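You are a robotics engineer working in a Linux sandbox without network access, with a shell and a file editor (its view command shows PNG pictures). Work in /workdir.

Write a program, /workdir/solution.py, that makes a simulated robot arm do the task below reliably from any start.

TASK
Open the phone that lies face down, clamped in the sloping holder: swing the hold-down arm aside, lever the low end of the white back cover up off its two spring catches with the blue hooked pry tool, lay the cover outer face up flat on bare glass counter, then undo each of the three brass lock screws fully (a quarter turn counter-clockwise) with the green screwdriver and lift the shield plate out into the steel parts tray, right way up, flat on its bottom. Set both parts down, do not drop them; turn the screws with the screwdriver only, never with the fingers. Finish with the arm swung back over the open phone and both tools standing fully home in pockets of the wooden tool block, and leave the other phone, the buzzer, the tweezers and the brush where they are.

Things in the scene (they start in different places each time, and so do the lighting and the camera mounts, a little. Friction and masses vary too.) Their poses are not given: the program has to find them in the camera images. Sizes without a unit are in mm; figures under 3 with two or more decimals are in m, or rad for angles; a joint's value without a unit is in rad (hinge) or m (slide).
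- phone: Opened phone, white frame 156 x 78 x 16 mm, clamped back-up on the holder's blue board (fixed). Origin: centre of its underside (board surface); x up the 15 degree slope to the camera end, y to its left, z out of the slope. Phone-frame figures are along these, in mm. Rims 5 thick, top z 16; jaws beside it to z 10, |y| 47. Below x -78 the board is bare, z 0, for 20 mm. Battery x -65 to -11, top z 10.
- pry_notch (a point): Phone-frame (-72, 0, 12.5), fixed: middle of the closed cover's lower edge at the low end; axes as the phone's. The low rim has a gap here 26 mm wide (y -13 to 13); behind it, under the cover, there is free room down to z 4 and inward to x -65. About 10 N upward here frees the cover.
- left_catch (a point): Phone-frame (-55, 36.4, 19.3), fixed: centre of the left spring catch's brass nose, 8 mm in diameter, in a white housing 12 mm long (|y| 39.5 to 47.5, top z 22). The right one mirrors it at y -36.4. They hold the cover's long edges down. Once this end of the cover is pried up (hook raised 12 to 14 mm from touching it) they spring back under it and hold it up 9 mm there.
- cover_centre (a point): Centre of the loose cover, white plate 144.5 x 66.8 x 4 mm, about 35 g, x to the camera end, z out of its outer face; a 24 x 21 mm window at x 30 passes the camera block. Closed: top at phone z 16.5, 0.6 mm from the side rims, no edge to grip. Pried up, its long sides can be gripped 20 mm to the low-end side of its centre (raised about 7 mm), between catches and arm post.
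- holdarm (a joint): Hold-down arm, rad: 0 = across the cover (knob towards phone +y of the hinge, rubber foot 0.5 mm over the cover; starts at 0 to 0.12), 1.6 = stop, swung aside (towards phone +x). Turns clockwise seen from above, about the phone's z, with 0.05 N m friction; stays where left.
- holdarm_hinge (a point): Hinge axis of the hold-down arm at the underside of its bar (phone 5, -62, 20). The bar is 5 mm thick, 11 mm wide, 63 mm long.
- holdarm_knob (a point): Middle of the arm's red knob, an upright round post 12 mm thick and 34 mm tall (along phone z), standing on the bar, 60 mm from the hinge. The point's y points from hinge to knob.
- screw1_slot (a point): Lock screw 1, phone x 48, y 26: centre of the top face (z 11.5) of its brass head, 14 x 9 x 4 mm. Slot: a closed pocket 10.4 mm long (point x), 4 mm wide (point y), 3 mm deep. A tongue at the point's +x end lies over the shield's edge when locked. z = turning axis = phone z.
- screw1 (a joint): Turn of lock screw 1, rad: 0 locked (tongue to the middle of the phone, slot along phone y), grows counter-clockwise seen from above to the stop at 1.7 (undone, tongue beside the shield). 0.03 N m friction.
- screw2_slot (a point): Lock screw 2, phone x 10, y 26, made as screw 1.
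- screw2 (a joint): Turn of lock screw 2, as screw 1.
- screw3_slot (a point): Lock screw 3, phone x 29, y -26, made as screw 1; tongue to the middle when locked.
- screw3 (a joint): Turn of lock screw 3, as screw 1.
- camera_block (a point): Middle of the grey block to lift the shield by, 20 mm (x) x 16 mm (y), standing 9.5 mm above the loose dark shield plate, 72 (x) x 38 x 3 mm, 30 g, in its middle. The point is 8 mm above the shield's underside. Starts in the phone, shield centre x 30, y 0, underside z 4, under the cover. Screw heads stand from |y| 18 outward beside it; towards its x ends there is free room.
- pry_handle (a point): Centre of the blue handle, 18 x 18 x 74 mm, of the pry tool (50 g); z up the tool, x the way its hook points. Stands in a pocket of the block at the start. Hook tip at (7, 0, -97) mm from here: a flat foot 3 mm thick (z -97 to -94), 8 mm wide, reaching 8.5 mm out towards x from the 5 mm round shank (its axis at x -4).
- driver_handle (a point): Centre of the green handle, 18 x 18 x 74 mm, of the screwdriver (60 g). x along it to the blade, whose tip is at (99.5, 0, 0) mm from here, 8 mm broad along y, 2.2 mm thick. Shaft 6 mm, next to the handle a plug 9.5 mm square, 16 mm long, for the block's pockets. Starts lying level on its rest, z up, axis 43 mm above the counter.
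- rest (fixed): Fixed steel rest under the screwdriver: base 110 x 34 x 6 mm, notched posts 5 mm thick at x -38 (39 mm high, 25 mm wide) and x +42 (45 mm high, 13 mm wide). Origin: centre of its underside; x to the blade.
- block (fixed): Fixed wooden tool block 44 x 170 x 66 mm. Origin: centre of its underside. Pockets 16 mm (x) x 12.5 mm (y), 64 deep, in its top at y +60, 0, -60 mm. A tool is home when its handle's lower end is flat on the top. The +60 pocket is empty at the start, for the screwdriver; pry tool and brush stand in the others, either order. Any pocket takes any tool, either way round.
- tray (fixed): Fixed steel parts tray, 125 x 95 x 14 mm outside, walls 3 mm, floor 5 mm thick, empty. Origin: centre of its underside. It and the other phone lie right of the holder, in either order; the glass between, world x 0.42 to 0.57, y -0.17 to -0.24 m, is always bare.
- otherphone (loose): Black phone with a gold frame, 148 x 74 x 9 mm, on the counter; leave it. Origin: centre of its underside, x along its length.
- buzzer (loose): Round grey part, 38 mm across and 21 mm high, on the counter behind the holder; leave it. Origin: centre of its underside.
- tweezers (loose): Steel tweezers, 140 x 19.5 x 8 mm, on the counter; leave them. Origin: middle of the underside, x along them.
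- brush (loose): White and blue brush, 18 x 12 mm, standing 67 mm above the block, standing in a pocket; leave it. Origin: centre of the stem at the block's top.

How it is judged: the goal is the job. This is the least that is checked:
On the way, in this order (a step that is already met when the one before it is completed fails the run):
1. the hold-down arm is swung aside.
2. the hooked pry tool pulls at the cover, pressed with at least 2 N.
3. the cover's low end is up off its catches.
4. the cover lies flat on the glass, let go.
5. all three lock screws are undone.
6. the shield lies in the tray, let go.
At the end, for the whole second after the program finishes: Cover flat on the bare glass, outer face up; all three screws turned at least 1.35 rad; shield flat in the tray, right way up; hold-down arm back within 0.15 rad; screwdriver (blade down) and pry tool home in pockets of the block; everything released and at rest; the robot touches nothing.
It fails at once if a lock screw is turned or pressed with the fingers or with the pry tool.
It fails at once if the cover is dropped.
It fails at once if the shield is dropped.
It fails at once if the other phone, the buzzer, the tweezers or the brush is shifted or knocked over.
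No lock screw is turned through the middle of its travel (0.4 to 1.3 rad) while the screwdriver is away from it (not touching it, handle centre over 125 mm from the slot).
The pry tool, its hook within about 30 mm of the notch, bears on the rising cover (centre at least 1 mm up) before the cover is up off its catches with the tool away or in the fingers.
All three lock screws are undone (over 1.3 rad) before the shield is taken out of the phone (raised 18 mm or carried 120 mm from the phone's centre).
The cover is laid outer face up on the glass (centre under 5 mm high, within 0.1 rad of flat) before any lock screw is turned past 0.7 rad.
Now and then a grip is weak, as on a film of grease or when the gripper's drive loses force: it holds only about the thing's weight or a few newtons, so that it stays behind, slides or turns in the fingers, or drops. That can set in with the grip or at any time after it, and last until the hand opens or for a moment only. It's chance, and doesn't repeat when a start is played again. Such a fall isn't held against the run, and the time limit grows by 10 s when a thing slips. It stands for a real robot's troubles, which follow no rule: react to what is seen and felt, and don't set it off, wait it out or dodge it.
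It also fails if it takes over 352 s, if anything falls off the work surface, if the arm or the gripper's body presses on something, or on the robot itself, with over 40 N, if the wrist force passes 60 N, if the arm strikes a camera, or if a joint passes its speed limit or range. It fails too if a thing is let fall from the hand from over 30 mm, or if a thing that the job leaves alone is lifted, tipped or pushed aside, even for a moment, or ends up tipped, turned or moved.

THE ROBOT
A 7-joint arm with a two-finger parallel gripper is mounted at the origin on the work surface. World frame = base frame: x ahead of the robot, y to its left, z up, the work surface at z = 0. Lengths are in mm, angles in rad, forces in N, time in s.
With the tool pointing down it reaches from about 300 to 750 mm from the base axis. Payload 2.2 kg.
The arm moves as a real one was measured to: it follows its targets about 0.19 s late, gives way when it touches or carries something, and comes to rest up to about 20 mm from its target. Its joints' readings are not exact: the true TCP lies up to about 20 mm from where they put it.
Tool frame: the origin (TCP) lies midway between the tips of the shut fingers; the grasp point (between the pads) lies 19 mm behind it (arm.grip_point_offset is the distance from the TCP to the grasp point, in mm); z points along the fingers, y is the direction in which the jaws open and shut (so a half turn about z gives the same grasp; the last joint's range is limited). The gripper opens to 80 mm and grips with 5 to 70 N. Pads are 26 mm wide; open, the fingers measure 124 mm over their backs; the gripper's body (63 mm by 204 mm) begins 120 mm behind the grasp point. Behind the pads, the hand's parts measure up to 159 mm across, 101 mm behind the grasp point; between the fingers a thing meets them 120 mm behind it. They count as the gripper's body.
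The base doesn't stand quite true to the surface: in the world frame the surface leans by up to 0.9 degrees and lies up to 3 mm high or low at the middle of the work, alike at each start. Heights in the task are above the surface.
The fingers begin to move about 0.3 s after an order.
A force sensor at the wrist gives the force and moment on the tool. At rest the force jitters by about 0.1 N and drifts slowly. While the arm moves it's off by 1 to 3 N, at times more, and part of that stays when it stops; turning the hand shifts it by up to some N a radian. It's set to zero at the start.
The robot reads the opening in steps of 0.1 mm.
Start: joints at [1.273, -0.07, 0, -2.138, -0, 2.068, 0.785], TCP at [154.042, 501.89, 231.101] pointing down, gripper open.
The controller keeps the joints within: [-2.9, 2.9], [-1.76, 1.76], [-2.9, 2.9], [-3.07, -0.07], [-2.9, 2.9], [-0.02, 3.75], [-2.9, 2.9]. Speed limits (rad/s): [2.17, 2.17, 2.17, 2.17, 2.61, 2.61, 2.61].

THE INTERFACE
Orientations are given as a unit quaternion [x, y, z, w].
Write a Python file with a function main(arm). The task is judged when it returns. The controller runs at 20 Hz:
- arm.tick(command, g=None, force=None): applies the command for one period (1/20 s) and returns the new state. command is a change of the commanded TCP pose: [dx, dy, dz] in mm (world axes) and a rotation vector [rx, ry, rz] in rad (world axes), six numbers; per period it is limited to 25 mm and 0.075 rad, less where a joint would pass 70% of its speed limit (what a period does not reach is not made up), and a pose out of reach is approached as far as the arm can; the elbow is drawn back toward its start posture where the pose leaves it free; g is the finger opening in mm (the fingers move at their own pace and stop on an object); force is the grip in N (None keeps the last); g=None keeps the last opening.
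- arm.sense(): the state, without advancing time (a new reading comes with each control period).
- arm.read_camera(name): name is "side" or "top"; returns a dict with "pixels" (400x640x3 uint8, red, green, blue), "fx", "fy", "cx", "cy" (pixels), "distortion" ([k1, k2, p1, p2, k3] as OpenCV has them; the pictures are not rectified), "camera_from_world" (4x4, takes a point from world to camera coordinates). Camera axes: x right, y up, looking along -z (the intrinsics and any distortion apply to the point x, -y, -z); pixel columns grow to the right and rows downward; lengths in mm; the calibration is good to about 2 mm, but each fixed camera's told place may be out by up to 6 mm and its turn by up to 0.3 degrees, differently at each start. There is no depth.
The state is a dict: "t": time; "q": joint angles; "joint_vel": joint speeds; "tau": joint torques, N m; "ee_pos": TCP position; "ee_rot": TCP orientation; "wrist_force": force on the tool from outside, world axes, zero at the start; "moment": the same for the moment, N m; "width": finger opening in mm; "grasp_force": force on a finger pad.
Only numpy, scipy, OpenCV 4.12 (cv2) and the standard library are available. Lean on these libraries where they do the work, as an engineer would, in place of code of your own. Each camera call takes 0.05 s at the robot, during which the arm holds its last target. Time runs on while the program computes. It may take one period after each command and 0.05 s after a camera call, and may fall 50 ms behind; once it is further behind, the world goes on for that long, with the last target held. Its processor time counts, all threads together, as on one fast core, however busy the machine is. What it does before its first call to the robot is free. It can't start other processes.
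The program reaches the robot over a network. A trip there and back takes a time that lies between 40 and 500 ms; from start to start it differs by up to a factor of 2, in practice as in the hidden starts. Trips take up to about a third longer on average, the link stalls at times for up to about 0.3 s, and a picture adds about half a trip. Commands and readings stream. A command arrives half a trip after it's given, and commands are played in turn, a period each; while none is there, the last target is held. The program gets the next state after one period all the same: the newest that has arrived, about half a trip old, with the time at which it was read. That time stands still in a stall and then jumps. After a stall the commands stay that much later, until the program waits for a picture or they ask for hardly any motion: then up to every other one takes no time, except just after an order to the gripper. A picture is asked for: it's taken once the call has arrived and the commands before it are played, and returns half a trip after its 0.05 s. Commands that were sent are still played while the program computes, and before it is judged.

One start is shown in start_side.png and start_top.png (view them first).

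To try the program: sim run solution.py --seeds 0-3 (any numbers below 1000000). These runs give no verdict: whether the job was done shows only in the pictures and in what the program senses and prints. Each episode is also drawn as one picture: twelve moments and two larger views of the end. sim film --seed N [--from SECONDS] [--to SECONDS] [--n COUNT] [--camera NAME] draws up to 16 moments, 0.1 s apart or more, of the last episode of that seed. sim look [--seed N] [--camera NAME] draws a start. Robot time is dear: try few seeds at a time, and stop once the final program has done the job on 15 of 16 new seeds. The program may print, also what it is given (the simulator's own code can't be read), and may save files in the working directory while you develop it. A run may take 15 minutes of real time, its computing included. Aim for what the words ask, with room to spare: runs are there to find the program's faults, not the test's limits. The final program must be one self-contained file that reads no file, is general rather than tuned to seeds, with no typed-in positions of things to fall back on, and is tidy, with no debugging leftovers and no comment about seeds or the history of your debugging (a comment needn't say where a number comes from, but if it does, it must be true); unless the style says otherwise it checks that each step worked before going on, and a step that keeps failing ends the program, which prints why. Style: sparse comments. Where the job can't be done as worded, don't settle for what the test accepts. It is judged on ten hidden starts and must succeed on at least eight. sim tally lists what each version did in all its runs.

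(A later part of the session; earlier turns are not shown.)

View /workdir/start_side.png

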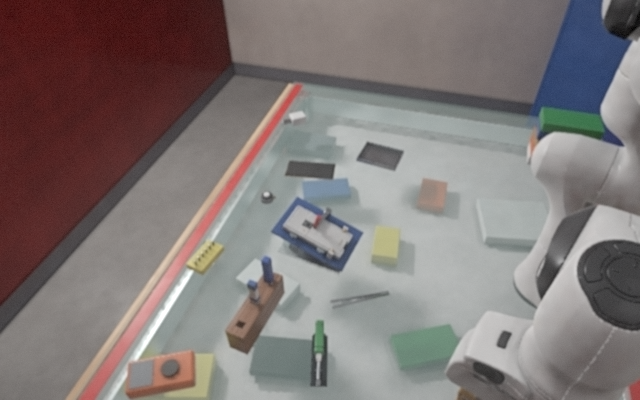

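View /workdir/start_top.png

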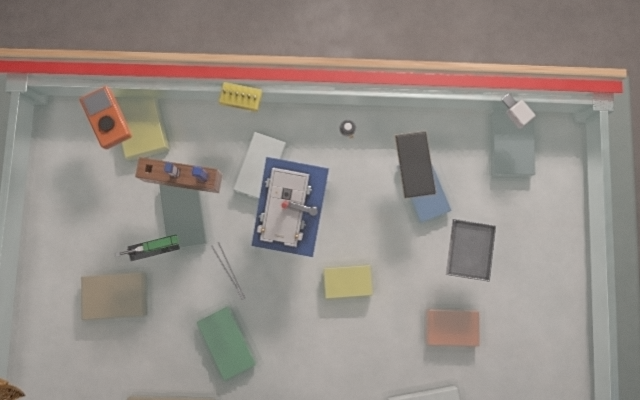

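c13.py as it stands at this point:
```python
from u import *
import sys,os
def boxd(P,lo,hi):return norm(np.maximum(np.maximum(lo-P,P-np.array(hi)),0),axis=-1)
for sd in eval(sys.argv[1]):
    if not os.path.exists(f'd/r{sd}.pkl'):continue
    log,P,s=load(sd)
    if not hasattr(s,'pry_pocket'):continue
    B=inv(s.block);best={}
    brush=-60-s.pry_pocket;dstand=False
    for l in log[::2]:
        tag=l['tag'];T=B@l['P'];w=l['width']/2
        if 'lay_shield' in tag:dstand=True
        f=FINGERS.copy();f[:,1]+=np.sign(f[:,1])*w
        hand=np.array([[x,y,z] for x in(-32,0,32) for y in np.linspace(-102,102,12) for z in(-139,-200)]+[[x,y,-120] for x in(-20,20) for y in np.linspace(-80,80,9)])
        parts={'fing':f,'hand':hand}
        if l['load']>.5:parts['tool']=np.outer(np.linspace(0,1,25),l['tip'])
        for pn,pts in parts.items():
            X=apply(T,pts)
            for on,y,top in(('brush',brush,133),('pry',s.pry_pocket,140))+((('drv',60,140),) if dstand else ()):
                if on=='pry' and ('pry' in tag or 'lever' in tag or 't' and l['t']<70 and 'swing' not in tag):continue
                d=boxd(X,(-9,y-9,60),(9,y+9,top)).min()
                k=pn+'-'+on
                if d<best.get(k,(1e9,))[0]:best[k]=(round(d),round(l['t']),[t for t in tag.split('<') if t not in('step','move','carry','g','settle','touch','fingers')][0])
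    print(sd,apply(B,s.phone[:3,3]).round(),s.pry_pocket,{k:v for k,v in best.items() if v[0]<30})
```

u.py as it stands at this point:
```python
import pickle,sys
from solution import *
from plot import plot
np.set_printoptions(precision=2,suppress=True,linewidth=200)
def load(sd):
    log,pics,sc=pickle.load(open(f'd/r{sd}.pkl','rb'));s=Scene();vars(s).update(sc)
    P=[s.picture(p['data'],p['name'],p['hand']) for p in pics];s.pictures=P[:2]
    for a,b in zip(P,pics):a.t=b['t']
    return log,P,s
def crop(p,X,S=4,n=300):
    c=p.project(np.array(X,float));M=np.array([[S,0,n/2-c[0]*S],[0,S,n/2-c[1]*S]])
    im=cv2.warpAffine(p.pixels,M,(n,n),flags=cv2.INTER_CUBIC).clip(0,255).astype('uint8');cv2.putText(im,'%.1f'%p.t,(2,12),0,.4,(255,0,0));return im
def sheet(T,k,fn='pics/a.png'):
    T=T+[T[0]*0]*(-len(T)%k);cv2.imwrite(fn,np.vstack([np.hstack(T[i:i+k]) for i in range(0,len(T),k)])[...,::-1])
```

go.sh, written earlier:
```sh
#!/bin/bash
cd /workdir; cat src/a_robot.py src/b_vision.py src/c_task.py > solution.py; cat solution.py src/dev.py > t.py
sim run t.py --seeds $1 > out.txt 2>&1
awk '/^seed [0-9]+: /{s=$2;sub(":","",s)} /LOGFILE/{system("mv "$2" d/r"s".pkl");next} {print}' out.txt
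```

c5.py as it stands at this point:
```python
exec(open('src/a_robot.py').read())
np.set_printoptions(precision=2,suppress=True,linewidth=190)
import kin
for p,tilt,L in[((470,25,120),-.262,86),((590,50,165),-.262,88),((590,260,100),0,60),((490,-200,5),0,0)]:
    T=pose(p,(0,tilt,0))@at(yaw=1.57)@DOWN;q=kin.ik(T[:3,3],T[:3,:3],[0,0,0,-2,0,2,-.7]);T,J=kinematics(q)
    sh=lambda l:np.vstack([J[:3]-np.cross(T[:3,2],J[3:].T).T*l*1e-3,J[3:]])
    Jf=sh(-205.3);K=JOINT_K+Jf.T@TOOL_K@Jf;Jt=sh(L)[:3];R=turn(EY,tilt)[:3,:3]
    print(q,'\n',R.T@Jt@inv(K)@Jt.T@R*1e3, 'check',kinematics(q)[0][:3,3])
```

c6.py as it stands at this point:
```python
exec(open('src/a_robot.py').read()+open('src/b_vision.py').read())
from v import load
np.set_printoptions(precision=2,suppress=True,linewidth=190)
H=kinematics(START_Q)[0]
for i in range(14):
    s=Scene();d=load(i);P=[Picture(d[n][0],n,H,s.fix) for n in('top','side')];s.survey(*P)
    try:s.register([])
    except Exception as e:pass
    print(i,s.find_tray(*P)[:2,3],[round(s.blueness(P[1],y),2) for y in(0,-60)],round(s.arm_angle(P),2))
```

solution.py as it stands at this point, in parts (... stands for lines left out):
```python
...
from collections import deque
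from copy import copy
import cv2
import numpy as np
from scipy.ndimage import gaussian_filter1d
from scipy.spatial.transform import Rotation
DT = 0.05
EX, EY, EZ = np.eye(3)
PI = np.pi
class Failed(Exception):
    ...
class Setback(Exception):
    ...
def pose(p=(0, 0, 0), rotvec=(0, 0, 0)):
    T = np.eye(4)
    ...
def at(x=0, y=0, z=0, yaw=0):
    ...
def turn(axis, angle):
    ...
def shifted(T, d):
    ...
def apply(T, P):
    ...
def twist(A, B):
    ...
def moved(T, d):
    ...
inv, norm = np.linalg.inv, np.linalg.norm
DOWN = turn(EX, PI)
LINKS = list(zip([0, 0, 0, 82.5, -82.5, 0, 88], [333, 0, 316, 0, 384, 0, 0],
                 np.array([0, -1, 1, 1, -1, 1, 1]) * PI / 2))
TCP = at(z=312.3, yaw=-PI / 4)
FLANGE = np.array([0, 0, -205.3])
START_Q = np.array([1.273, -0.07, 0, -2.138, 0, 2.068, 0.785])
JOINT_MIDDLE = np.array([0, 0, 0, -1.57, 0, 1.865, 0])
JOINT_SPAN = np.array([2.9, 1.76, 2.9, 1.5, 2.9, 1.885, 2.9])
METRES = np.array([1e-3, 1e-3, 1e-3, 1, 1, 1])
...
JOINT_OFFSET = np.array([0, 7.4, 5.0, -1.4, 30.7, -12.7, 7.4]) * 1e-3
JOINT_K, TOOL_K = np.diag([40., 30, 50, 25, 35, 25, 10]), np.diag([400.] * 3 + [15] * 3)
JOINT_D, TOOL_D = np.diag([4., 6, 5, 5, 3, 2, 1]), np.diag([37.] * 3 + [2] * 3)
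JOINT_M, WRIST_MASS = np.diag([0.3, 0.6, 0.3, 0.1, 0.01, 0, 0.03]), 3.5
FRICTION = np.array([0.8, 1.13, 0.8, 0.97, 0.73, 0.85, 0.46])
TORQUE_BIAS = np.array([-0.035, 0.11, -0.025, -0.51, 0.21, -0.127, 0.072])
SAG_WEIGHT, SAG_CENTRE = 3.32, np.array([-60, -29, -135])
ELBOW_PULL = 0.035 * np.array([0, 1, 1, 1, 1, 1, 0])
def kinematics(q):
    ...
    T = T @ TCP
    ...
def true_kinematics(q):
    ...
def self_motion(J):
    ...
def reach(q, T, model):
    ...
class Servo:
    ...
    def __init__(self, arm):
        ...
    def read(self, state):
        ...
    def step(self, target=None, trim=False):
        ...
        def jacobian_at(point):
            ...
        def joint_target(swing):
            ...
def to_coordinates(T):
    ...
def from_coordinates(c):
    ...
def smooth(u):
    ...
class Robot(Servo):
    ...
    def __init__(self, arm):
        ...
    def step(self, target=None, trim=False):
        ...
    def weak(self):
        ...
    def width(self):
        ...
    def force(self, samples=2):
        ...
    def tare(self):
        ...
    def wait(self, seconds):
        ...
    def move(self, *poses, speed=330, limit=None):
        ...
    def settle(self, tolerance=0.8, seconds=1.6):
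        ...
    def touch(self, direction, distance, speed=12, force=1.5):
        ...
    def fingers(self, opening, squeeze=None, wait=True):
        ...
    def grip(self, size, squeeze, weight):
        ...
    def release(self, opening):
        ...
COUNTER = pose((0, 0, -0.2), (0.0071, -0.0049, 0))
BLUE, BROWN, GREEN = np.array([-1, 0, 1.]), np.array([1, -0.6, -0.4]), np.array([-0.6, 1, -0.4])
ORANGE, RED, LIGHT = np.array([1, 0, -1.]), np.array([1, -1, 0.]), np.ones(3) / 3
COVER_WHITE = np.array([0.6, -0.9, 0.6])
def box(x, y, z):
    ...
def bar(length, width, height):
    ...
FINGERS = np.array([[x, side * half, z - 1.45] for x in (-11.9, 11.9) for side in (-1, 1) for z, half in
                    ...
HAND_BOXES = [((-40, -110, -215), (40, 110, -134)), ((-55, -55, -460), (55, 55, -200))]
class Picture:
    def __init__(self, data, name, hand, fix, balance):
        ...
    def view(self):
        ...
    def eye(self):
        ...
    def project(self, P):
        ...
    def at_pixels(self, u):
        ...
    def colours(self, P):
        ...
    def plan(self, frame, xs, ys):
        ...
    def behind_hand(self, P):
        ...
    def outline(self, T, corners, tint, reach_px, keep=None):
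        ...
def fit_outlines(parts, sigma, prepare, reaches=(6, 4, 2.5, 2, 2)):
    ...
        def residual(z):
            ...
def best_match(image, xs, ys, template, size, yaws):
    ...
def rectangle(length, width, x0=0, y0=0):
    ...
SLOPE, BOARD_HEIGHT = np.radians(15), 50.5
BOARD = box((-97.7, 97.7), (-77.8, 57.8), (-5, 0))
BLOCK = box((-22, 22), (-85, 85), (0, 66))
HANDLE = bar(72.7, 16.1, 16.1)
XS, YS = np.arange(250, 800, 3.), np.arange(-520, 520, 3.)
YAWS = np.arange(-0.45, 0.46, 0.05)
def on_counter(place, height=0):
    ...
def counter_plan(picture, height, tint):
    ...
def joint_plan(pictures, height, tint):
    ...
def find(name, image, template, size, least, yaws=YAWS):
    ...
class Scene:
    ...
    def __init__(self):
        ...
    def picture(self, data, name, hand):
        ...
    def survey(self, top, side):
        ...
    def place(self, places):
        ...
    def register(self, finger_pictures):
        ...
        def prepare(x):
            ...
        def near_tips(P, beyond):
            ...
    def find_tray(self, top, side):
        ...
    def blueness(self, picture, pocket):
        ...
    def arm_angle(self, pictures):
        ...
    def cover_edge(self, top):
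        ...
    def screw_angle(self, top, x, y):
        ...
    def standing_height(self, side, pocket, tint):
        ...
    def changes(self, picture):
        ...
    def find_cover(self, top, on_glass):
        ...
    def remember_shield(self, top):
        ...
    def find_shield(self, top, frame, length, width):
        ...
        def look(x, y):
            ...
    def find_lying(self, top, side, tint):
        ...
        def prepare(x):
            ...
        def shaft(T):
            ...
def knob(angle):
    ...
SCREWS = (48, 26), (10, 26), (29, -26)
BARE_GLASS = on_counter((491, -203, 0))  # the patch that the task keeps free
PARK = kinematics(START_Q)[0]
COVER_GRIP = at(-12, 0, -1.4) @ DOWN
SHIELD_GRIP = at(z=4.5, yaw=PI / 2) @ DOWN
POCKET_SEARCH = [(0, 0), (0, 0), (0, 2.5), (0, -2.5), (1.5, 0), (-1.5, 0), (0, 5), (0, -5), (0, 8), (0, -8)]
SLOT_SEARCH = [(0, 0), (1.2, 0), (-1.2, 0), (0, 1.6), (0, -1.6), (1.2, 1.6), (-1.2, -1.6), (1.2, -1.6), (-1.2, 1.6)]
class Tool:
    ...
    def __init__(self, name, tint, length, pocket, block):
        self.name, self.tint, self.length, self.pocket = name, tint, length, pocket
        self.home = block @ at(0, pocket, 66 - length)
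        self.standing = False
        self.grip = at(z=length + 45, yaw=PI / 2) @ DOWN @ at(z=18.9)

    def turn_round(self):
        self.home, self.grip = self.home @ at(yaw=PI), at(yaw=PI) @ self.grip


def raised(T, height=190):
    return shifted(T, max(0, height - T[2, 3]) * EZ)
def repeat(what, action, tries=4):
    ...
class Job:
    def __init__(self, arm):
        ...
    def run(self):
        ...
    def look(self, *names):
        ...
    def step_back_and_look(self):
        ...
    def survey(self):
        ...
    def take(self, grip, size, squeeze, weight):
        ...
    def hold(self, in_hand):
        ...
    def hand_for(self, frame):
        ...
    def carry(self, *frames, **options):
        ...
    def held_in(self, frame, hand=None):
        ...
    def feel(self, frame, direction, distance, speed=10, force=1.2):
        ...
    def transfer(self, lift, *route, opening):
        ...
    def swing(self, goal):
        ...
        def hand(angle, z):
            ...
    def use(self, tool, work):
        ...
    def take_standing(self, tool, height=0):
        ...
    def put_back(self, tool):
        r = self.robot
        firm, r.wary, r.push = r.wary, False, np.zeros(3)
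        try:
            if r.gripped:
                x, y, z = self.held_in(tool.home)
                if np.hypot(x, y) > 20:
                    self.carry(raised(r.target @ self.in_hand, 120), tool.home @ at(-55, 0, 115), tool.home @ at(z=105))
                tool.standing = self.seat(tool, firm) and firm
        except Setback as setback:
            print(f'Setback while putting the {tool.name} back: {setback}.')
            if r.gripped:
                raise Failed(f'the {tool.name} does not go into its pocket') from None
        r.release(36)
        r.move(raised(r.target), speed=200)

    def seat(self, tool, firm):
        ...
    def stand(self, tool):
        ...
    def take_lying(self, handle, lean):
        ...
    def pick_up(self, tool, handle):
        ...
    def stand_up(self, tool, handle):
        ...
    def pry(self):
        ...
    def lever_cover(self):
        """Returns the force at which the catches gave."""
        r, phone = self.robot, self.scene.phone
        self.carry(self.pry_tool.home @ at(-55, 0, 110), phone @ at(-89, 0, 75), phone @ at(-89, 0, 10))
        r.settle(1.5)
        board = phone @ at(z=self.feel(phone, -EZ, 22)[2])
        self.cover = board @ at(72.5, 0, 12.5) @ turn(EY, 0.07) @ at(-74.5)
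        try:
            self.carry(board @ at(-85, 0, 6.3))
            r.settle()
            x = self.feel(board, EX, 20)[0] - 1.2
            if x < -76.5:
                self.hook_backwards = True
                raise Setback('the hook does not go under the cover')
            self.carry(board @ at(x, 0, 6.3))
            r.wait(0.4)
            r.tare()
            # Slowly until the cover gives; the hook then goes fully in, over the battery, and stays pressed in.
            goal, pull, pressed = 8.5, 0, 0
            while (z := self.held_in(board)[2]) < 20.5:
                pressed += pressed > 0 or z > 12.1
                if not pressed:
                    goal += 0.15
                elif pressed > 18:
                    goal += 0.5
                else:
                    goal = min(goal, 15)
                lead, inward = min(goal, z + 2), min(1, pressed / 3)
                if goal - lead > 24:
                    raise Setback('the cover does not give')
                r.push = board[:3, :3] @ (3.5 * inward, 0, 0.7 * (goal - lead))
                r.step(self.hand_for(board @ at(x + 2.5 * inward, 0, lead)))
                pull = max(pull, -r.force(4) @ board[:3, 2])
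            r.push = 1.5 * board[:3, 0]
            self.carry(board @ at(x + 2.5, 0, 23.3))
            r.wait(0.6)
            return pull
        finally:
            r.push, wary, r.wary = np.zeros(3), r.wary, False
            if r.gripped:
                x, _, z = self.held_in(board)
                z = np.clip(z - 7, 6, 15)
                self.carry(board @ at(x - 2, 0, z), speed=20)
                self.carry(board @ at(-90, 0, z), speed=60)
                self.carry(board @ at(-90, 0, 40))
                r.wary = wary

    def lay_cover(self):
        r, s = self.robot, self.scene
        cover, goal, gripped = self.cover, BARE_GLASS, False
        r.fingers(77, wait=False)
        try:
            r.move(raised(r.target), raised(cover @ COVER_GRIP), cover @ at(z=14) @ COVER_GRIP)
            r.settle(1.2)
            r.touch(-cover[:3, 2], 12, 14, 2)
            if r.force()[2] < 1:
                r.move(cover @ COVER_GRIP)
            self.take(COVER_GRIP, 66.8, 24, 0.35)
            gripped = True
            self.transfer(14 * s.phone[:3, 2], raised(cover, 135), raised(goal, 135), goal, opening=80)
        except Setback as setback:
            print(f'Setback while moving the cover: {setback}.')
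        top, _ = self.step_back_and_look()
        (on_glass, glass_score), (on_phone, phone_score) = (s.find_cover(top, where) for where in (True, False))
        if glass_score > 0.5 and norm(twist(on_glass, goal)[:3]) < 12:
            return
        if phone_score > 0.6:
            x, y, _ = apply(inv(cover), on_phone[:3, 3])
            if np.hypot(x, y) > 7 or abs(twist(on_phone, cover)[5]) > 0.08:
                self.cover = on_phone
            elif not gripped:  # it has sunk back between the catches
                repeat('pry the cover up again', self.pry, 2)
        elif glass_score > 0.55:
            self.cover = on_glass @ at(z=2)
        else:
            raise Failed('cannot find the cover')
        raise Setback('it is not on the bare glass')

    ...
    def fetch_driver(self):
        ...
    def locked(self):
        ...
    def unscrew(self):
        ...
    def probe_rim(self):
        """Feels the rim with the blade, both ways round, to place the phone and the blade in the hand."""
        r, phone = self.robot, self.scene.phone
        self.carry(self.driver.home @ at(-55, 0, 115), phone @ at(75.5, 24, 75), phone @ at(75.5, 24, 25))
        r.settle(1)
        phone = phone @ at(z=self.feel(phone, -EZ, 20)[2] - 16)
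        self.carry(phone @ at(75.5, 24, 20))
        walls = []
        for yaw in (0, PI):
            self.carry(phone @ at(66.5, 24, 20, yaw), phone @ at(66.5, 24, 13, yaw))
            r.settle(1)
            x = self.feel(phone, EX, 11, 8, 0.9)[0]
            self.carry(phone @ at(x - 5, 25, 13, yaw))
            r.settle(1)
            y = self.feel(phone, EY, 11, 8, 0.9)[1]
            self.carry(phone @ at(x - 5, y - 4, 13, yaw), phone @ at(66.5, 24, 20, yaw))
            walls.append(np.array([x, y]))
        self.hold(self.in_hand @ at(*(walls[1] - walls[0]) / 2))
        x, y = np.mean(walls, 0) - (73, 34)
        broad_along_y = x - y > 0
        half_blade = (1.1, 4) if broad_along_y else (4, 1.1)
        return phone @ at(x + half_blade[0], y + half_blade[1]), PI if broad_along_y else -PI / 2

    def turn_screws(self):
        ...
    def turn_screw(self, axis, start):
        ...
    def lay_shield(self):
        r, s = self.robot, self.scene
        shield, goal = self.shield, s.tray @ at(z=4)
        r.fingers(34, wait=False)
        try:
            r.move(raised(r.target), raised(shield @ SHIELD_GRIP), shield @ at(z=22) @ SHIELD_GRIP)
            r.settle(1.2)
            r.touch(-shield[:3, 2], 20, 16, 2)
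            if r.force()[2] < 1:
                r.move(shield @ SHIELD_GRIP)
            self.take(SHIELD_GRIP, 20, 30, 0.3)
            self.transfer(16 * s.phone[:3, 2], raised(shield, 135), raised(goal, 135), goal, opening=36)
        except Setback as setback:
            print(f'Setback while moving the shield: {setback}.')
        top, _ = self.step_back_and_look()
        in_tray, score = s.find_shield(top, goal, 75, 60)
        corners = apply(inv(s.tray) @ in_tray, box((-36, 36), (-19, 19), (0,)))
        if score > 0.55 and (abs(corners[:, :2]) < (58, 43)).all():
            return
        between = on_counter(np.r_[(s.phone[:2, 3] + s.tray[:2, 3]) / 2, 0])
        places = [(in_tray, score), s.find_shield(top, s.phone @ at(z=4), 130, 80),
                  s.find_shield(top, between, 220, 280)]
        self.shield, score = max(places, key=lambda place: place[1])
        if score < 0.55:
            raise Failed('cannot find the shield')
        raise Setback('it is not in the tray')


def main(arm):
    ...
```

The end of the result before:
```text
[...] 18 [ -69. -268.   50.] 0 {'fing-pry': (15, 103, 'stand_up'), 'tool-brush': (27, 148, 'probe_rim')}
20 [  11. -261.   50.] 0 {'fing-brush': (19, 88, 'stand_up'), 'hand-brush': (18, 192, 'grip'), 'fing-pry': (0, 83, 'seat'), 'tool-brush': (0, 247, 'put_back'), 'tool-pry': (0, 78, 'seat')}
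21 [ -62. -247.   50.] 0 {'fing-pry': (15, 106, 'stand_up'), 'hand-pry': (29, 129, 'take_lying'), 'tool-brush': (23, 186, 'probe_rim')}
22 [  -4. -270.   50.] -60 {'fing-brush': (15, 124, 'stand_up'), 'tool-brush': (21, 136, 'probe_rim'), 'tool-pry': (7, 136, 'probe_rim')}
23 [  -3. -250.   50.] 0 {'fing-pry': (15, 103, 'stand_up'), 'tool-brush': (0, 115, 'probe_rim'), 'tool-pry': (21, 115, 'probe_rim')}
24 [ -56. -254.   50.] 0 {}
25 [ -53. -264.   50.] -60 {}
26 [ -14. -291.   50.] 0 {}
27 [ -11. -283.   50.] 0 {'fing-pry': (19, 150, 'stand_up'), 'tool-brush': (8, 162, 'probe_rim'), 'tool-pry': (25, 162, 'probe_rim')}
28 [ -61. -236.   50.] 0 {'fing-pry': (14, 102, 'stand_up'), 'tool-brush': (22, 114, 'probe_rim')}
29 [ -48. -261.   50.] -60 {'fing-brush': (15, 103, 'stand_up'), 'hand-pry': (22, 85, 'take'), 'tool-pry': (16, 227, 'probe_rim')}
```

```bash
cd /workdir && python3 - <<'E'
def sub(f,a,b):
    s=open(f).read(); assert a in s,(f,a); open(f,'w').write(s.replace(a,b,1))
A,B,C='src/a_robot.py','src/b_vision.py','src/c_task.py'
sub(C,"""        self.standing = False
        self.grip = at(z=length + 45, yaw=PI / 2) @ DOWN @ at(z=18.9)

""","""        self.standing = False
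        self.grip = at(z=length + 45, yaw=PI / 2) @ DOWN @ at(z=18.9)
        self.block = block

    def lane(self):
        \"\"\"Waypoints from the pocket towards the phone, round the things that stand in the block.\"\"\"
        return [shifted(self.home, self.block[:3, :3] @ (-60, y, 115)) for y in (0, -110 - self.pocket)]

""")
sub(C,"""                    self.carry(raised(r.target @ self.in_hand, 120), tool.home @ at(-55, 0, 115), tool.home @ at(z=105))
""","""                    lane = tool.lane()[::-1] if y_in_block < -100 else tool.lane()[:1]
                    self.carry(raised(r.target @ self.in_hand, 120), *lane, tool.home @ at(z=105))
""".replace("y_in_block","self.held_in(tool.block)[1]"))
sub(C,"""                x, y, z = self.held_in(tool.home)
                if np.hypot(x, y) > 20:""","""                if norm(self.held_in(tool.home)[:2]) > 20:""")
sub(C,"self.carry(self.pry_tool.home @ at(-55, 0, 110), phone","self.carry(self.pry_tool.lane()[0], phone")
sub(C,"self.carry(self.driver.home @ at(-55, 0, 115), phone","self.carry(*self.driver.lane(), phone")
E
cat src/a_robot.py src/b_vision.py src/c_task.py > solution.py; sed -n '/def put_back/,/def seat/p' solution.py; ./go.sh 20,23,14,12; python3 c13.py "(20,23,14,12)"
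```

```text
    def put_back(self, tool):
        r = self.robot
        firm, r.wary, r.push = r.wary, False, np.zeros(3)
        try:
            if r.gripped:
                if norm(self.held_in(tool.home)[:2]) > 20:
                    lane = tool.lane()[::-1] if self.held_in(tool.block)[1] < -100 else tool.lane()[:1]
                    self.carry(raised(r.target @ self.in_hand, 120), *lane, tool.home @ at(z=105))
                tool.standing = self.seat(tool, firm) and firm
        except Setback as setback:
            print(f'Setback while putting the {tool.name} back: {setback}.')
            if r.gripped:
                raise Failed(f'the {tool.name} does not go into its pocket') from None
        r.release(36)
        r.move(raised(r.target), speed=200)

    def seat(self, tool, firm):
seed 20: ran (231.27 s, 1.43 s of it while the program computed)
  peaks (forces smoothed over 0.04 s; joint_speed as a share of its limit): {'wrist_N': 9.79, 'joint_speed': 0.47}
  printed:
    arm_a 0.08 | arm_a 1.6 | grip 15.7@31 | [-88.15  -0.01   0.77] | [-71.01  -0.1    5.24] | seat [ 1.95  1.49 -0.36]
     | grip 63.9@73 | [ 0.55 -0.29  1.3 ] | cover [ 496. -204.    1.] 0.78 | cover [554.  62.  67.] 0.43 | grip 15.6@92 | seat [ 4.12  1.9  -0.69]
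     | grip 15.7@117 | [75.37 23.88 16.57] | [73.07 23.83 12.65] | [67.48 29.06 13.48] | [73.35 23.9  12.68] | [67.86 32.37 13.32] | [-0.   -0.34  8.55] | [-0.02  0.04  8.52] | [-0.07  0.15  8.6 ] | seat [ 1.46  0.69 -0.3 ]
     | screw 1.68 | screw 1.74 | screw 1.71 | grip 17.2@196 | [ 0.86 -0.62 -1.86] | shield [ 452. -383.    3.] 0.78 | arm_a 0.04 | stand 0.5 | stand 2.0 | [230] Done.
    pry force 3.65
    weak (t, after grip, force, until): []
seed 23: ran (261.62 s, 1.4 s of it while the program computed)
  peaks (forces smoothed over 0.04 s; joint_speed as a share of its limit): {'wrist_N': 8.38, 'joint_speed': 0.5}
  printed:
    arm_a 0.1 | arm_a 1.58 | grip 15.7@30 | seat [2.   1.02 3.84]
     | [52] Setback while trying to pry the cover up: the grip went weak.
    stand 0.0 | grip 15.0@63 | [-88.91  -0.06   0.73] | [-70.97   0.06   5.82] | seat [ 1.81  0.9  -0.25]
     | [101] The grip feels weak; taking it again.
    grip 60.6@103 | [ 0.23 -0.12  0.9 ] | cover [ 493. -201.    1.] 0.80 | cover [513.  61.  55.] 0.41 | [123] The grip feels weak; taking it again.
    grip 14.1@125 | seat [4.92 2.02 2.01]
     | grip 15.0@150 | [75.28 23.88 16.56] | [73.   24.08 12.67] | [67.67 29.24 13.35] | [73.83 24.19 12.72] | [68.65 32.96 13.14] | [-0.17  0.09  8.58] | [-0.11  0.05  8.55] | [-0.07 -0.    8.59] | seat [2.13 1.22 0.24]
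     | screw 1.71 | screw 1.71 | screw 1.68 | grip 14.4@227 | [ 0.71 -0.67 -1.95] | shield [ 488. -355.    4.] 0.81 | arm_a 0.02 | stand -0.5 | stand 5.0 | [260] Done.
    pry force 2.55
    weak (t, after grip, force, until): [[34.8, 4.4, 3.4, 34.8]]
seed 14: ran (223.59 s, 1.28 s of it while the program computed)
  peaks (forces smoothed over 0.04 s; joint_speed as a share of its limit): {'wrist_N': 7.06, 'joint_speed': 0.49}
  printed:
    arm_a 0.04 | arm_a 1.56 | grip 15.7@29 | [-88.67   0.15   0.73] | [-71.54  -0.     5.05] | seat [ 1.98  1.35 -0.39]
     | grip 63.9@67 | [ 0.2  -0.13  1.26] | cover [ 493. -201.    1.] 0.78 | cover [631. 104.  92.] 0.43 | [87] The grip feels weak; taking it again.
    grip 14.1@89 | seat [ 3.63  0.53 -0.38]
     | grip 15.0@113 | [75.58 23.87 16.6 ] | [72.4  23.87 12.66] | [66.8  28.68 13.51] | [72.98 23.94 12.63] | [67.77 30.18 13.58] | [ 0.49 -0.14  8.54] | [0.51 0.04 8.51] | [-0.   -0.21  8.57] | seat [1.89 1.01 0.42]
     | screw 1.68 | screw 1.68 | screw 1.71 | grip 14.6@190 | [ 0.56 -0.65 -2.14] | shield [ 453. -357.    3.] 0.87 | arm_a 0.04 | stand -2.0 | stand -2.0 | [222] Done.
    pry force 2.58
    weak (t, after grip, force, until): []
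seed 12: ran (225.72 s, 1.39 s of it while the program computed)
  peaks (forces smoothed over 0.04 s; joint_speed as a share of its limit): {'wrist_N': 8.12, 'joint_speed': 0.51}
  printed:
    arm_a 0.08 | arm_a 1.56 | grip 15.7@30 | [-88.29   0.05   0.92] | [-71.81  -0.12   5.36] | seat [ 1.38  1.16 -0.24]
     | grip 63.9@69 | [ 0.23 -0.16  1.22] | cover [ 493. -201.    1.] 0.86 | cover [670.  63.  91.] 0.39 | grip 15.6@89 | seat [ 3.31 -0.   -2.08]
     | grip 15.7@113 | [75.   23.92 16.74] | [72.3  23.87 12.62] | [66.81 28.76 13.3 ] | [72.4  23.98 12.65] | [66.85 28.78 13.35] | [0.15 0.18 8.48] | [-0.59  0.13  8.46] | [-0.09 -0.06  8.51] | seat [-2.98 -0.48 -0.2 ]
     | screw 1.68 | screw 1.68 | screw 1.74 | [191] The grip feels weak; taking it again.
    grip 14.6@193 | [ 0.78 -0.43 -2.32] | shield [ 656. -256.    5.] 0.76 | arm_a 0.04 | stand -2.5 | stand -1.5 | [224] Done.
    pry force 2.60
    weak (t, after grip, force, until): []
seed 12 drawn, picture: /workdir/pics/film_73_12.png
seed 14 drawn, picture: /workdir/pics/film_73_14.png
seed 20 drawn, picture: /workdir/pics/film_73_20.png
seed 23 drawn, picture: /workdir/pics/film_73_23.png
4 run
20 [  11. -261.   50.] 0 {'hand-brush': (18, 91, 'grip'), 'fing-pry': (16, 108, 'stand_up')}
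23 [  -3. -250.   50.] 0 {'fing-pry': (14, 141, 'stand_up')}
14 [ -11. -239.   50.] 0 {'fing-pry': (15, 104, 'stand_up')}
12 [  -4. -248.   50.] 0 {'fing-pry': (17, 105, 'stand_up'), 'hand-pry': (9, 87, 'take')}
```

```bash
cd /workdir && cat > c14.py <<'E'
from u import *
import sys,os
for sd in eval(sys.argv[1]):
    if not os.path.exists(f'd/r{sd}.pkl'):continue
    log,P,s=load(sd)
    K=inv(s.phone@knob(1.58));best={};sp=[]
    F=np.array([l['wrist_force'] for l in log])
    for i,l in enumerate(log):
        tag=l['tag'];name=[t for t in tag.split('<') if t not in('step','move','carry','g','settle','touch','fingers')][0]
        if 4<i<len(log)-5 and 'move' in tag:
            d=norm(F[i]-np.median(F[i-4:i+5],0))
            if d>3.5:sp.append((round(l['t']),name,round(d,1)))
        if i%2 or 'swing' in tag or 'survey' in tag:continue
        f=FINGERS.copy();f[:,1]+=np.sign(f[:,1])*l['width']/2
        f=np.vstack([f,f*[0,1,1]])
        parts={'fing':apply(l['P'],f)}
        if l['load']>.5:parts['tool']=apply(l['P'],np.outer(np.linspace(0,1,25),l['tip']))
        elif l['load']>.32:parts['cover']=apply(l['P']@inv(COVER_GRIP),[[x,y,0] for x in np.linspace(-72,72,37) for y in np.linspace(-33,33,17)])
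        elif l['load']>0:parts['shield']=apply(l['P']@inv(SHIELD_GRIP),[[x,y,0] for x in np.linspace(-36,36,19) for y in np.linspace(-19,19,9)])
        for pn,X in parts.items():
            X=apply(K,X);d=np.hypot((np.hypot(X[:,0],X[:,1])-6).clip(0),(X[:,2]-59).clip(0)).min()
            if d<best.get(pn,(1e9,))[0]:best[pn]=(round(d),name)
    print(sd,{k:v for k,v in best.items() if v[0]<30},sp)
E
python3 c14.py "range(9,30)"
```

```text
9 {'cover': (18, 'transfer'), 'shield': (16, 'transfer')} [(21, 'step_back_and_look', np.float64(4.1)), (36, 'lever_cover', np.float64(4.9)), (37, 'lever_cover', np.float64(5.3)), (37, 'lever_cover', np.float64(5.8)), (37, 'lever_cover', np.float64(6.5)), (37, 'lever_cover', np.float64(4.8)), (84, 'take_lying', np.float64(3.8)), (169, 'put_back', np.float64(3.9))]
10 {'fing': (24, 'transfer'), 'cover': (16, 'transfer'), 'shield': (14, 'transfer')} [(179, 'lay_shield', np.float64(3.8)), (182, 'lay_shield', np.float64(4.0)), (182, 'lay_shield', np.float64(5.5)), (197, 'step_back_and_look', np.float64(3.7)), (198, 'step_back_and_look', np.float64(3.6)), (214, 'step_back_and_look', np.float64(3.6)), (214, 'step_back_and_look', np.float64(3.7))]
11 {'fing': (14, 'transfer'), 'cover': (15, 'transfer'), 'shield': (7, 'transfer')} [(181, 'lay_shield', np.float64(5.4))]
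12 {'fing': (16, 'transfer'), 'cover': (18, 'transfer'), 'shield': (10, 'transfer')} [(80, 'step_back_and_look', np.float64(4.3)), (80, 'step_back_and_look', np.float64(3.6)), (189, 'lay_shield', np.float64(4.3)), (189, 'lay_shield', np.float64(3.7))]
13 {'fing': (22, 'transfer'), 'cover': (16, 'transfer'), 'shield': (13, 'transfer')} [(21, 'step_back_and_look', np.float64(3.5)), (22, 'step_back_and_look', np.float64(3.7)), (79, 'step_back_and_look', np.float64(3.6)), (80, 'step_back_and_look', np.float64(3.5)), (80, 'step_back_and_look', np.float64(3.6)), (83, 'take_lying', np.float64(3.6)), (211, 'step_back_and_look', np.float64(3.6))]
14 {'cover': (17, 'transfer'), 'shield': (15, 'transfer')} [(20, 'step_back_and_look', np.float64(4.2)), (21, 'step_back_and_look', np.float64(4.1)), (35, 'lever_cover', np.float64(5.8)), (39, 'lever_cover', np.float64(3.5)), (193, 'transfer', np.float64(3.9)), (208, 'swing', np.float64(3.6))]
15 {'cover': (18, 'transfer')} []
16 {'fing': (28, 'transfer'), 'cover': (18, 'transfer'), 'shield': (16, 'transfer')} [(21, 'step_back_and_look', np.float64(3.5)), (182, 'lay_shield', np.float64(4.8)), (182, 'lay_shield', np.float64(3.5))]
17 {'fing': (19, 'transfer'), 'cover': (15, 'transfer'), 'shield': (12, 'transfer')} [(21, 'step_back_and_look', np.float64(4.0)), (113, 'probe_rim', np.float64(3.8)), (183, 'lay_shield', np.float64(5.9)), (183, 'lay_shield', np.float64(3.7)), (199, 'step_back_and_look', np.float64(4.3))]
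18 {'fing': (19, 'transfer'), 'cover': (19, 'transfer'), 'shield': (13, 'transfer')} [(21, 'step_back_and_look', np.float64(4.2)), (21, 'step_back_and_look', np.float64(4.0)), (80, 'step_back_and_look', np.float64(3.6)), (214, 'lay_shield', np.float64(3.6)), (214, 'lay_shield', np.float64(3.8))]
20 {'fing': (27, 'transfer'), 'cover': (17, 'transfer'), 'shield': (14, 'transfer')} [(21, 'step_back_and_look', np.float64(3.5)), (84, 'step_back_and_look', np.float64(3.5)), (84, 'step_back_and_look', np.float64(4.0)), (84, 'step_back_and_look', np.float64(3.6)), (194, 'lay_shield', np.float64(5.1)), (194, 'lay_shield', np.float64(4.0)), (225, 'step_back_and_look', np.float64(3.6))]
21 {'fing': (29, 'transfer'), 'cover': (18, 'transfer'), 'shield': (15, 'transfer')} [(22, 'step_back_and_look', np.float64(3.9)), (34, 'lever_cover', np.float64(3.8)), (81, 'step_back_and_look', np.float64(3.9)), (122, 'step_back_and_look', np.float64(3.6)), (261, 'lay_shield', np.float64(3.7)), (276, 'step_back_and_look', np.float64(3.6))]
22 {'fing': (23, 'transfer'), 'cover': (18, 'transfer'), 'shield': (15, 'transfer')} [(78, 'step_back_and_look', np.float64(4.0)), (78, 'step_back_and_look', np.float64(3.9)), (206, 'lay_shield', np.float64(4.4)), (206, 'lay_shield', np.float64(3.8)), (215, 'step_back_and_look', np.float64(3.6)), (215, 'step_back_and_look', np.float64(3.6))]
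23 {'fing': (29, 'transfer'), 'cover': (18, 'transfer'), 'shield': (15, 'transfer')} [(22, 'step_back_and_look', np.float64(3.5)), (256, 'step_back_and_look', np.float64(3.7))]
24 {'cover': (17, 'transfer')} [(22, 'step_back_and_look', np.float64(3.6)), (63, 'lay_cover', np.float64(3.5))]
25 {'cover': (14, 'transfer')} [(36, 'lever_cover', np.float64(5.6))]
26 {'cover': (20, 'transfer')} [(3, 'survey', np.float64(3.8)), (84, 'step_back_and_look', np.float64(3.8))]
27 {'cover': (20, 'transfer'), 'shield': (16, 'transfer')} [(73, 'transfer', np.float64(3.5)), (98, 'step_back_and_look', np.float64(3.6)), (102, 'take_lying', np.float64(3.7)), (122, 'step_back_and_look', np.float64(3.6)), (257, 'swing', np.float64(4.5))]
28 {'fing': (14, 'transfer'), 'cover': (16, 'transfer'), 'shield': (8, 'transfer')} [(21, 'step_back_and_look', np.float64(3.7)), (79, 'step_back_and_look', np.float64(3.7)), (114, 'probe_rim', np.float64(3.8)), (204, 'swing', np.float64(4.1)), (205, 'swing', np.float64(3.6))]
29 {'fing': (13, 'transfer'), 'cover': (15, 'transfer'), 'shield': (7, 'transfer')} [(24, 'take_standing', np.float64(3.6)), (78, 'step_back_and_look', np.float64(4.0)), (79, 'step_back_and_look', np.float64(3.7)), (114, 'probe_rim', np.float64(4.7)), (275, 'lay_shield', np.float64(5.2)), (291, 'step_back_and_look', np.float64(3.5)), (296, 'swing', np.float64(3.6)), (307, 'step_back_and_look', np.float64(3.5)), (307, 'step_back_and_look', np.float64(4.1))]
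```

```bash
cd /workdir && cat > c15.py <<'E'
from u import *
for sd,t0,t1 in((14,34.6,36.6),(25,35.3,37),(17,182.3,184.3),(20,193.5,195.3)):
    log,P,s=load(sd);print(sd)
    for l in [l for l in log if t0<l['t']<t1][::2]:
        T=inv(s.phone)@l['P'];p=apply(T,l['tip']);F=(l['wrist_force']-l['zero'])@s.phone[:3,:3]
        print('  %.2f'%l['t'],p.round(1),apply(inv(s.phone)@l['T'],l['tip']).round(1),F.round(1),l['width'],l['tag'][5:40])
E
python3 c15.py
```

```text
14
  34.62 [-89.1  -0.    4.5] [-88.9  -0.2   2.7] [ 0.2 -0.   0.2] 15.729 touch<feel<g<lever_cover<use<pry<re
  34.72 [-89.3  -0.1   3.8] [-88.9  -0.2   1.7] [-0.1 -0.1 -0.3] 15.729 touch<feel<g<lever_cover<use<pry<re
  34.82 [-89.5  -0.1   3.8] [-88.8  -0.2   0.7] [0.2 0.  0.1] 15.729 touch<feel<g<lever_cover<use<pry<re
  34.92 [-89.8  -0.1   3.7] [-88.8  -0.2  -0.2] [ 0.1 -0.1  0.1] 15.729 touch<feel<g<lever_cover<use<pry<re
  35.02 [-89.7  -0.    3.7] [-88.7  -0.1  -1.3] [-0.1  0.2  0.2] 15.729 touch<feel<g<lever_cover<use<pry<re
  35.12 [-88.7   0.1   2.7] [-88.6  -0.2  -2.2] [-0.1 -0.1  0. ] 15.729 touch<feel<g<lever_cover<use<pry<re
  35.22 [-88.7   0.1   0.7] [-88.6  -0.2  -3.3] [-0.5  0.   3. ] 15.729 touch<feel<g<lever_cover<use<pry<re
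  35.32 [-87.2   0.2   0.7] [-88.6  -0.2   0.9] [-2.   0.2  8.5] 15.729 move<carry<lever_cover<use<pry<repe
  35.42 [-86.7   0.2   0.7] [-87.3  -0.1   3. ] [-0.6 -0.2  3.8] 15.729 move<carry<lever_cover<use<pry<repe
  35.52 [-86.6   0.2   0.8] [-85.5  -0.    6.1] [-0.4  0.1  2.9] 15.729 move<carry<lever_cover<use<pry<repe
  35.62 [-87.    0.1   0.9] [-85.  -0.   7.] [-0.  -0.2 -0. ] 15.729 move<carry<lever_cover<use<pry<repe
  35.72 [-86.2   0.1   3.1] [-85.  -0.   7.] [0.4 0.1 0.2] 15.729 settle<lever_cover<use<pry<repeat<r
  35.82 [-84.6   0.2   6.8] [-85.  -0.   7.] [0.7 0.2 0.5] 15.729 settle<lever_cover<use<pry<repeat<r
  35.91 [-84.3   0.3   7.7] [-85.  -0.   7.] [-0.8 -0.1 -0.2] 15.729 settle<lever_cover<use<pry<repeat<r
  36.02 [-84.9   0.1   7. ] [-85.  -0.   7.] [-0.   0.1 -0.2] 15.729 settle<lever_cover<use<pry<repeat<r
  36.12 [-85.1  -0.    6.8] [-85.  -0.   7.] [0.2 0.1 0.1] 15.729 settle<lever_cover<use<pry<repeat<r
  36.22 [-85.1  -0.    6.8] [-84.6   0.    7. ] [0.2 0.1 0.2] 15.729 touch<feel<g<lever_cover<use<pry<re
  36.32 [-85.1  -0.    6.8] [-83.7   0.    7.1] [0.1 0.1 0. ] 15.729 touch<feel<g<lever_cover<use<pry<re
  36.42 [-85.   -0.    6.8] [-82.7   0.    7.1] [0.3 0.1 0.3] 15.729 touch<feel<g<lever_cover<use<pry<re
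  36.52 [-84.6   0.2   6.9] [-81.7   0.    7.1] [0.  0.2 0.1] 15.729 touch<feel<g<lever_cover<use<pry<re
25
  35.35 [-89.   -0.3   4.4] [-88.8  -0.2   1.8] [-0.  -0.1 -0.1] 15.729 touch<feel<g<lever_cover<use<pry<re
  35.45 [-89.4  -0.8   4.2] [-88.8  -0.1   0.8] [-0.2 -0.   0.2] 15.729 touch<feel<g<lever_cover<use<pry<re
  35.55 [-89.8  -1.1   4. ] [-88.7   0.   -0.2] [ 0.  -0.  -0.2] 15.729 touch<feel<g<lever_cover<use<pry<re
  35.64 [-90.   -1.3   3.9] [-88.6   0.2  -1.2] [ 0.  -0.1 -0. ] 15.729 touch<feel<g<lever_cover<use<pry<re
  35.75 [-89.   -0.6   3.2] [-88.5   0.4  -2.2] [-0.2 -0.2  0.1] 15.729 touch<feel<g<lever_cover<use<pry<re
  35.85 [-88.6   0.1   1.2] [-88.5   0.4  -3.2] [-0.4  0.4 -0.5] 15.729 touch<feel<g<lever_cover<use<pry<re
  35.95 [-87.    0.8   0.5] [-88.5   0.4   0.4] [ 0.4 -0.2  1.4] 15.729 touch<feel<g<lever_cover<use<pry<re
  36.03 [-86.3   1.1   0.5] [-88.    0.3   1.3] [-1.3 -0.6  6.7] 15.729 move<carry<lever_cover<use<pry<repe
  36.03 [-86.3   1.1   0.5] [-86.3   0.1   4.4] [-1.3 -0.6  6.7] 15.729 move<carry<lever_cover<use<pry<repe
  36.03 [-86.3   1.1   0.5] [-85.1   0.    6.6] [-1.3 -0.6  6.7] 15.729 move<carry<lever_cover<use<pry<repe
  36.28 [-86.3   1.    0.4] [-85.    0.    6.7] [0.2 0.6 5.7] 15.729 settle<lever_cover<use<pry<repeat<r
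  36.45 [-86.3   1.1   0.8] [-85.    0.    6.7] [-0.6 -0.2 -1.1] 15.729 settle<lever_cover<use<pry<repeat<r
  36.55 [-85.9   0.3   3.4] [-85.    0.    6.7] [-0.4 -0.2  0.6] 15.729 settle<lever_cover<use<pry<repeat<r
  36.65 [-84.5  -0.3   7. ] [-85.    0.    6.7] [-0.4  0.4  0.6] 15.729 settle<lever_cover<use<pry<repeat<r
  36.74 [-84.2  -0.2   7.4] [-85.    0.    6.7] [ 0.1 -0.1 -0.4] 15.729 settle<lever_cover<use<pry<repeat<r
  36.84 [-85.   -0.3   6.8] [-85.    0.    6.7] [ 0.1 -0.  -0.1] 15.729 settle<lever_cover<use<pry<repeat<r
  36.93 [-85.1  -0.2   6.7] [-85.    0.    6.7] [-0.  0.  0.] 15.729 settle<lever_cover<use<pry<repeat<r
17
  182.35 [29.8 -0.1 20.2] [30.3 -0.  15.7] [ 0.1 -0.3  0.4] 33.957 touch<lay_shield<repeat<run<main<ma
  182.45 [29.9 -0.1 18.6] [30.3 -0.  14.1] [-0.4 -0.4  0.5] 33.957 touch<lay_shield<repeat<run<main<ma
  182.55 [29.9 -0.  17. ] [30.3 -0.  12.5] [-0.4 -0.  -0.3] 33.957 touch<lay_shield<repeat<run<main<ma
  182.65 [29.9 -0.1 15.4] [30.3 -0.  10.9] [0.1 0.1 0.2] 33.957 touch<lay_shield<repeat<run<main<ma
  182.75 [30.  -0.  13.8] [30.3 -0.   9.3] [-0.  -0.3  0. ] 33.957 touch<lay_shield<repeat<run<main<ma
  182.85 [30.  -0.1 12.2] [30.3  0.   7.7] [ 0.3  0.1 -0. ] 33.957 touch<lay_shield<repeat<run<main<ma
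  182.95 [30.  -0.1 10.6] [30.3  0.   6.1] [ 0.3  0.4 -0.3] 33.957 touch<lay_shield<repeat<run<main<ma
  183.05 [30. -0.  9.] [30.3  0.   9.8] [ 0.2 -0.1  0. ] 33.957 touch<lay_shield<repeat<run<main<ma
  183.15 [30.2 -0.   7.8] [30.3  0.   9.6] [-2.2 -0.5  5.9] 33.957 move<lay_shield<repeat<run<main<mai
  183.25 [30.7  0.1  8. ] [30.1  0.   9. ] [-0.8 -0.2  2.9] 33.957 move<lay_shield<repeat<run<main<mai
  183.35 [31.   0.2  8.4] [30.   0.   8.5] [1.1 0.4 1. ] 33.957 move<lay_shield<repeat<run<main<mai
  183.45 [30.9  0.2  8.1] [30.   0.   8.5] [-0.5 -0.1  1.5] 33.957 settle<take<lay_shield<repeat<run<m
  183.53 [30.9  0.2  8.1] [30.   0.   8.5] [-0.4 -0.1  1.6] 33.957 settle<take<lay_shield<repeat<run<m
  183.65 [30.9  0.2  8.1] [30.   0.   8.5] [-0.3 -0.2  1.5] 33.957 settle<take<lay_shield<repeat<run<m
  183.75 [30.9  0.2  8.1] [30.   0.   8.5] [-0.2 -0.2  1.8] 33.957 settle<take<lay_shield<repeat<run<m
  183.85 [30.9  0.2  8.3] [30.   0.   8.5] [-0.2 -0.   0.1] 33.957 settle<take<lay_shield<repeat<run<m
  183.95 [30.5  0.1  8.5] [30.   0.   8.5] [-0.2  0.2  0.2] 33.957 settle<take<lay_shield<repeat<run<m
  184.04 [30.2  0.1  8.6] [30.   0.   8.5] [ 0.1 -0.1 -0.3] 33.957 fingers<grip<g<take<lay_shield<repe
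  184.14 [29.9  0.   8.6] [30.   0.   8.5] [ 0.4 -0.1 -0.3] 33.957 fingers<grip<g<take<lay_shield<repe
  184.23 [29.8  0.   8.5] [30.   0.   8.5] [ 0.2  0.  -0.4] 33.957 fingers<grip<g<take<lay_shield<repe
20
  193.53 [30.  -0.  14.1] [30.4 -0.   8.5] [-0.1 -0.3 -0.2] 33.957 touch<lay_shield<repeat<run<main<ma
  193.64 [30.  -0.  12.4] [30.4 -0.   6.9] [-0.1  0.4  0.3] 33.957 touch<lay_shield<repeat<run<main<ma
  193.72 [30. -0. 11.] [30.4 -0.   5.5] [-0.3  0.2  0.6] 33.957 touch<lay_shield<repeat<run<main<ma
  193.82 [30.  -0.   9.6] [30.4 -0.  10.1] [ 0.3 -0.4  0.2] 33.957 touch<lay_shield<repeat<run<main<ma
  193.94 [30.1 -0.   7.8] [30.3 -0.   9.9] [-1.4 -0.1  5.7] 33.957 move<lay_shield<repeat<run<main<mai
  194.04 [30.8  0.   8.1] [30.1 -0.   9.1] [-0.3 -0.1  2.4] 33.957 move<lay_shield<repeat<run<main<mai
  194.14 [31.1 -0.   8.3] [30.  -0.   8.5] [-0.9 -0.2  0.1] 33.957 move<lay_shield<repeat<run<main<mai
  194.24 [31.5 -0.1  8.8] [30.   0.   8.5] [-0.2 -0.1 -0.2] 33.957 settle<take<lay_shield<repeat<run<m
  194.34 [31.2 -0.   8.3] [30.   0.   8.5] [ 0.4 -0.3  0.4] 33.957 settle<take<lay_shield<repeat<run<m
  194.44 [31.2  0.   8.2] [30.   0.   8.5] [0.  0.  0.7] 33.957 settle<take<lay_shield<repeat<run<m
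  194.54 [31.2 -0.   8.2] [30.   0.   8.5] [ 0.  -0.   0.8] 33.957 settle<take<lay_shield<repeat<run<m
  194.63 [31.2 -0.   8.3] [30.   0.   8.5] [ 0.4 -0.1  0.4] 33.957 settle<take<lay_shield<repeat<run<m
  194.73 [30.9 -0.   8.4] [30.   0.   8.5] [ 0.  -0.1  0.2] 33.957 settle<take<lay_shield<repeat<run<m
  194.83 [30.4 -0.   8.4] [30.   0.   8.5] [ 0.1 -0.4  0.1] 33.957 settle<take<lay_shield<repeat<run<m
  194.93 [30.1 -0.   8.4] [30.   0.   8.5] [-0.   0.1  0.1] 33.957 fingers<grip<g<take<lay_shield<repe
  195.04 [29.9 -0.   8.4] [30.   0.   8.5] [-0.1 -0.   0.1] 33.957 fingers<grip<g<take<lay_shield<repe
  195.14 [29.8 -0.   8.4] [30.   0.   8.5] [-0.1  0.1  0.1] 33.957 fingers<grip<g<take<lay_shield<repe
  195.24 [29.8 -0.   8.4] [30.   0.   8.5] [-0.   0.  -0.1] 33.957 fingers<grip<g<take<lay_shield<repe
```

```bash
cd /workdir && python3 - <<'E'
def sub(f,a,b):
    s=open(f).read(); assert a in s,(f,a); open(f,'w').write(s.replace(a,b,1))
A,B,C='src/a_robot.py','src/b_vision.py','src/c_task.py'
sub(C,"raised(cover, 135), raised(goal, 135)","raised(cover, 142), raised(goal, 142)")
sub(C,"raised(shield, 135), raised(goal, 135)","raised(shield, 150), raised(goal, 150)")
sub(C,"r.touch(-shield[:3, 2], 20, 16, 2)","r.touch(-shield[:3, 2], 18, 16, 2)")
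sub(C,"self.feel(phone, EX, 11, 8, 0.9)","self.feel(phone, EX, 14, 8, 0.9)")
sub(C,"self.feel(phone, EY, 11, 8, 0.9)","self.feel(phone, EY, 14, 8, 0.9)")
E
cat src/a_robot.py src/b_vision.py src/c_task.py > solution.py; python3 -m pyflakes solution.py; sim run solution.py --seeds 100-107 2>&1
```

```text
seed 100: ran (246.87 s, 1.06 s of it while the program computed)
  peaks (forces smoothed over 0.04 s; joint_speed as a share of its limit): {'wrist_N': 6.59, 'joint_speed': 0.52}
  printed:
    The grip feels weak; taking it again.
    Setback while trying to pry the cover up: the grip went weak.
    The grip feels weak; taking it again.
    Done.
seed 101: ran (223.33 s, 1.12 s of it while the program computed)
  peaks (forces smoothed over 0.04 s; joint_speed as a share of its limit): {'wrist_N': 10.24, 'joint_speed': 0.59}
  printed:
    Done.
seed 102: ran (228.84 s, 1.12 s of it while the program computed)
  peaks (forces smoothed over 0.04 s; joint_speed as a share of its limit): {'wrist_N': 9.93, 'joint_speed': 0.58}
  printed:
    The grip feels weak; taking it again.
    Done.
seed 103: ran (230.87 s, 1.12 s of it while the program computed)
  peaks (forces smoothed over 0.04 s; joint_speed as a share of its limit): {'wrist_N': 6.83, 'joint_speed': 0.5}
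  printed:
    Done.
seed 104: ran (221.61 s, 1.14 s of it while the program computed)
  peaks (forces smoothed over 0.04 s; joint_speed as a share of its limit): {'wrist_N': 7.25, 'joint_speed': 0.48}
  printed:
    The grip feels weak; taking it again.
    Done.
seed 105: ran (222.16 s, 1.14 s of it while the program computed)
  peaks (forces smoothed over 0.04 s; joint_speed as a share of its limit): {'wrist_N': 9.08, 'joint_speed': 0.5}
  printed:
    Done.
seed 106: ran (229.96 s, 1.19 s of it while the program computed)
  peaks (forces smoothed over 0.04 s; joint_speed as a share of its limit): {'wrist_N': 7.91, 'joint_speed': 0.49}
  printed:
    Done.
seed 107: ran (226.08 s, 1.17 s of it while the program computed)
  peaks (forces smoothed over 0.04 s; joint_speed as a share of its limit): {'wrist_N': 9.3, 'joint_speed': 0.56}
  printed:
    Done.
seed 100 drawn, picture: /workdir/pics/film_81_100.png
seed 101 drawn, picture: /workdir/pics/film_81_101.png
seed 102 drawn, picture: /workdir/pics/film_81_102.png
seed 103 drawn, picture: /workdir/pics/film_81_103.png
seed 104 drawn, picture: /workdir/pics/film_81_104.png
seed 105 drawn, picture: /workdir/pics/film_81_105.png
seed 106 drawn, picture: /workdir/pics/film_81_106.png
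seed 107 drawn, picture: /workdir/pics/film_81_107.png
8 run
```

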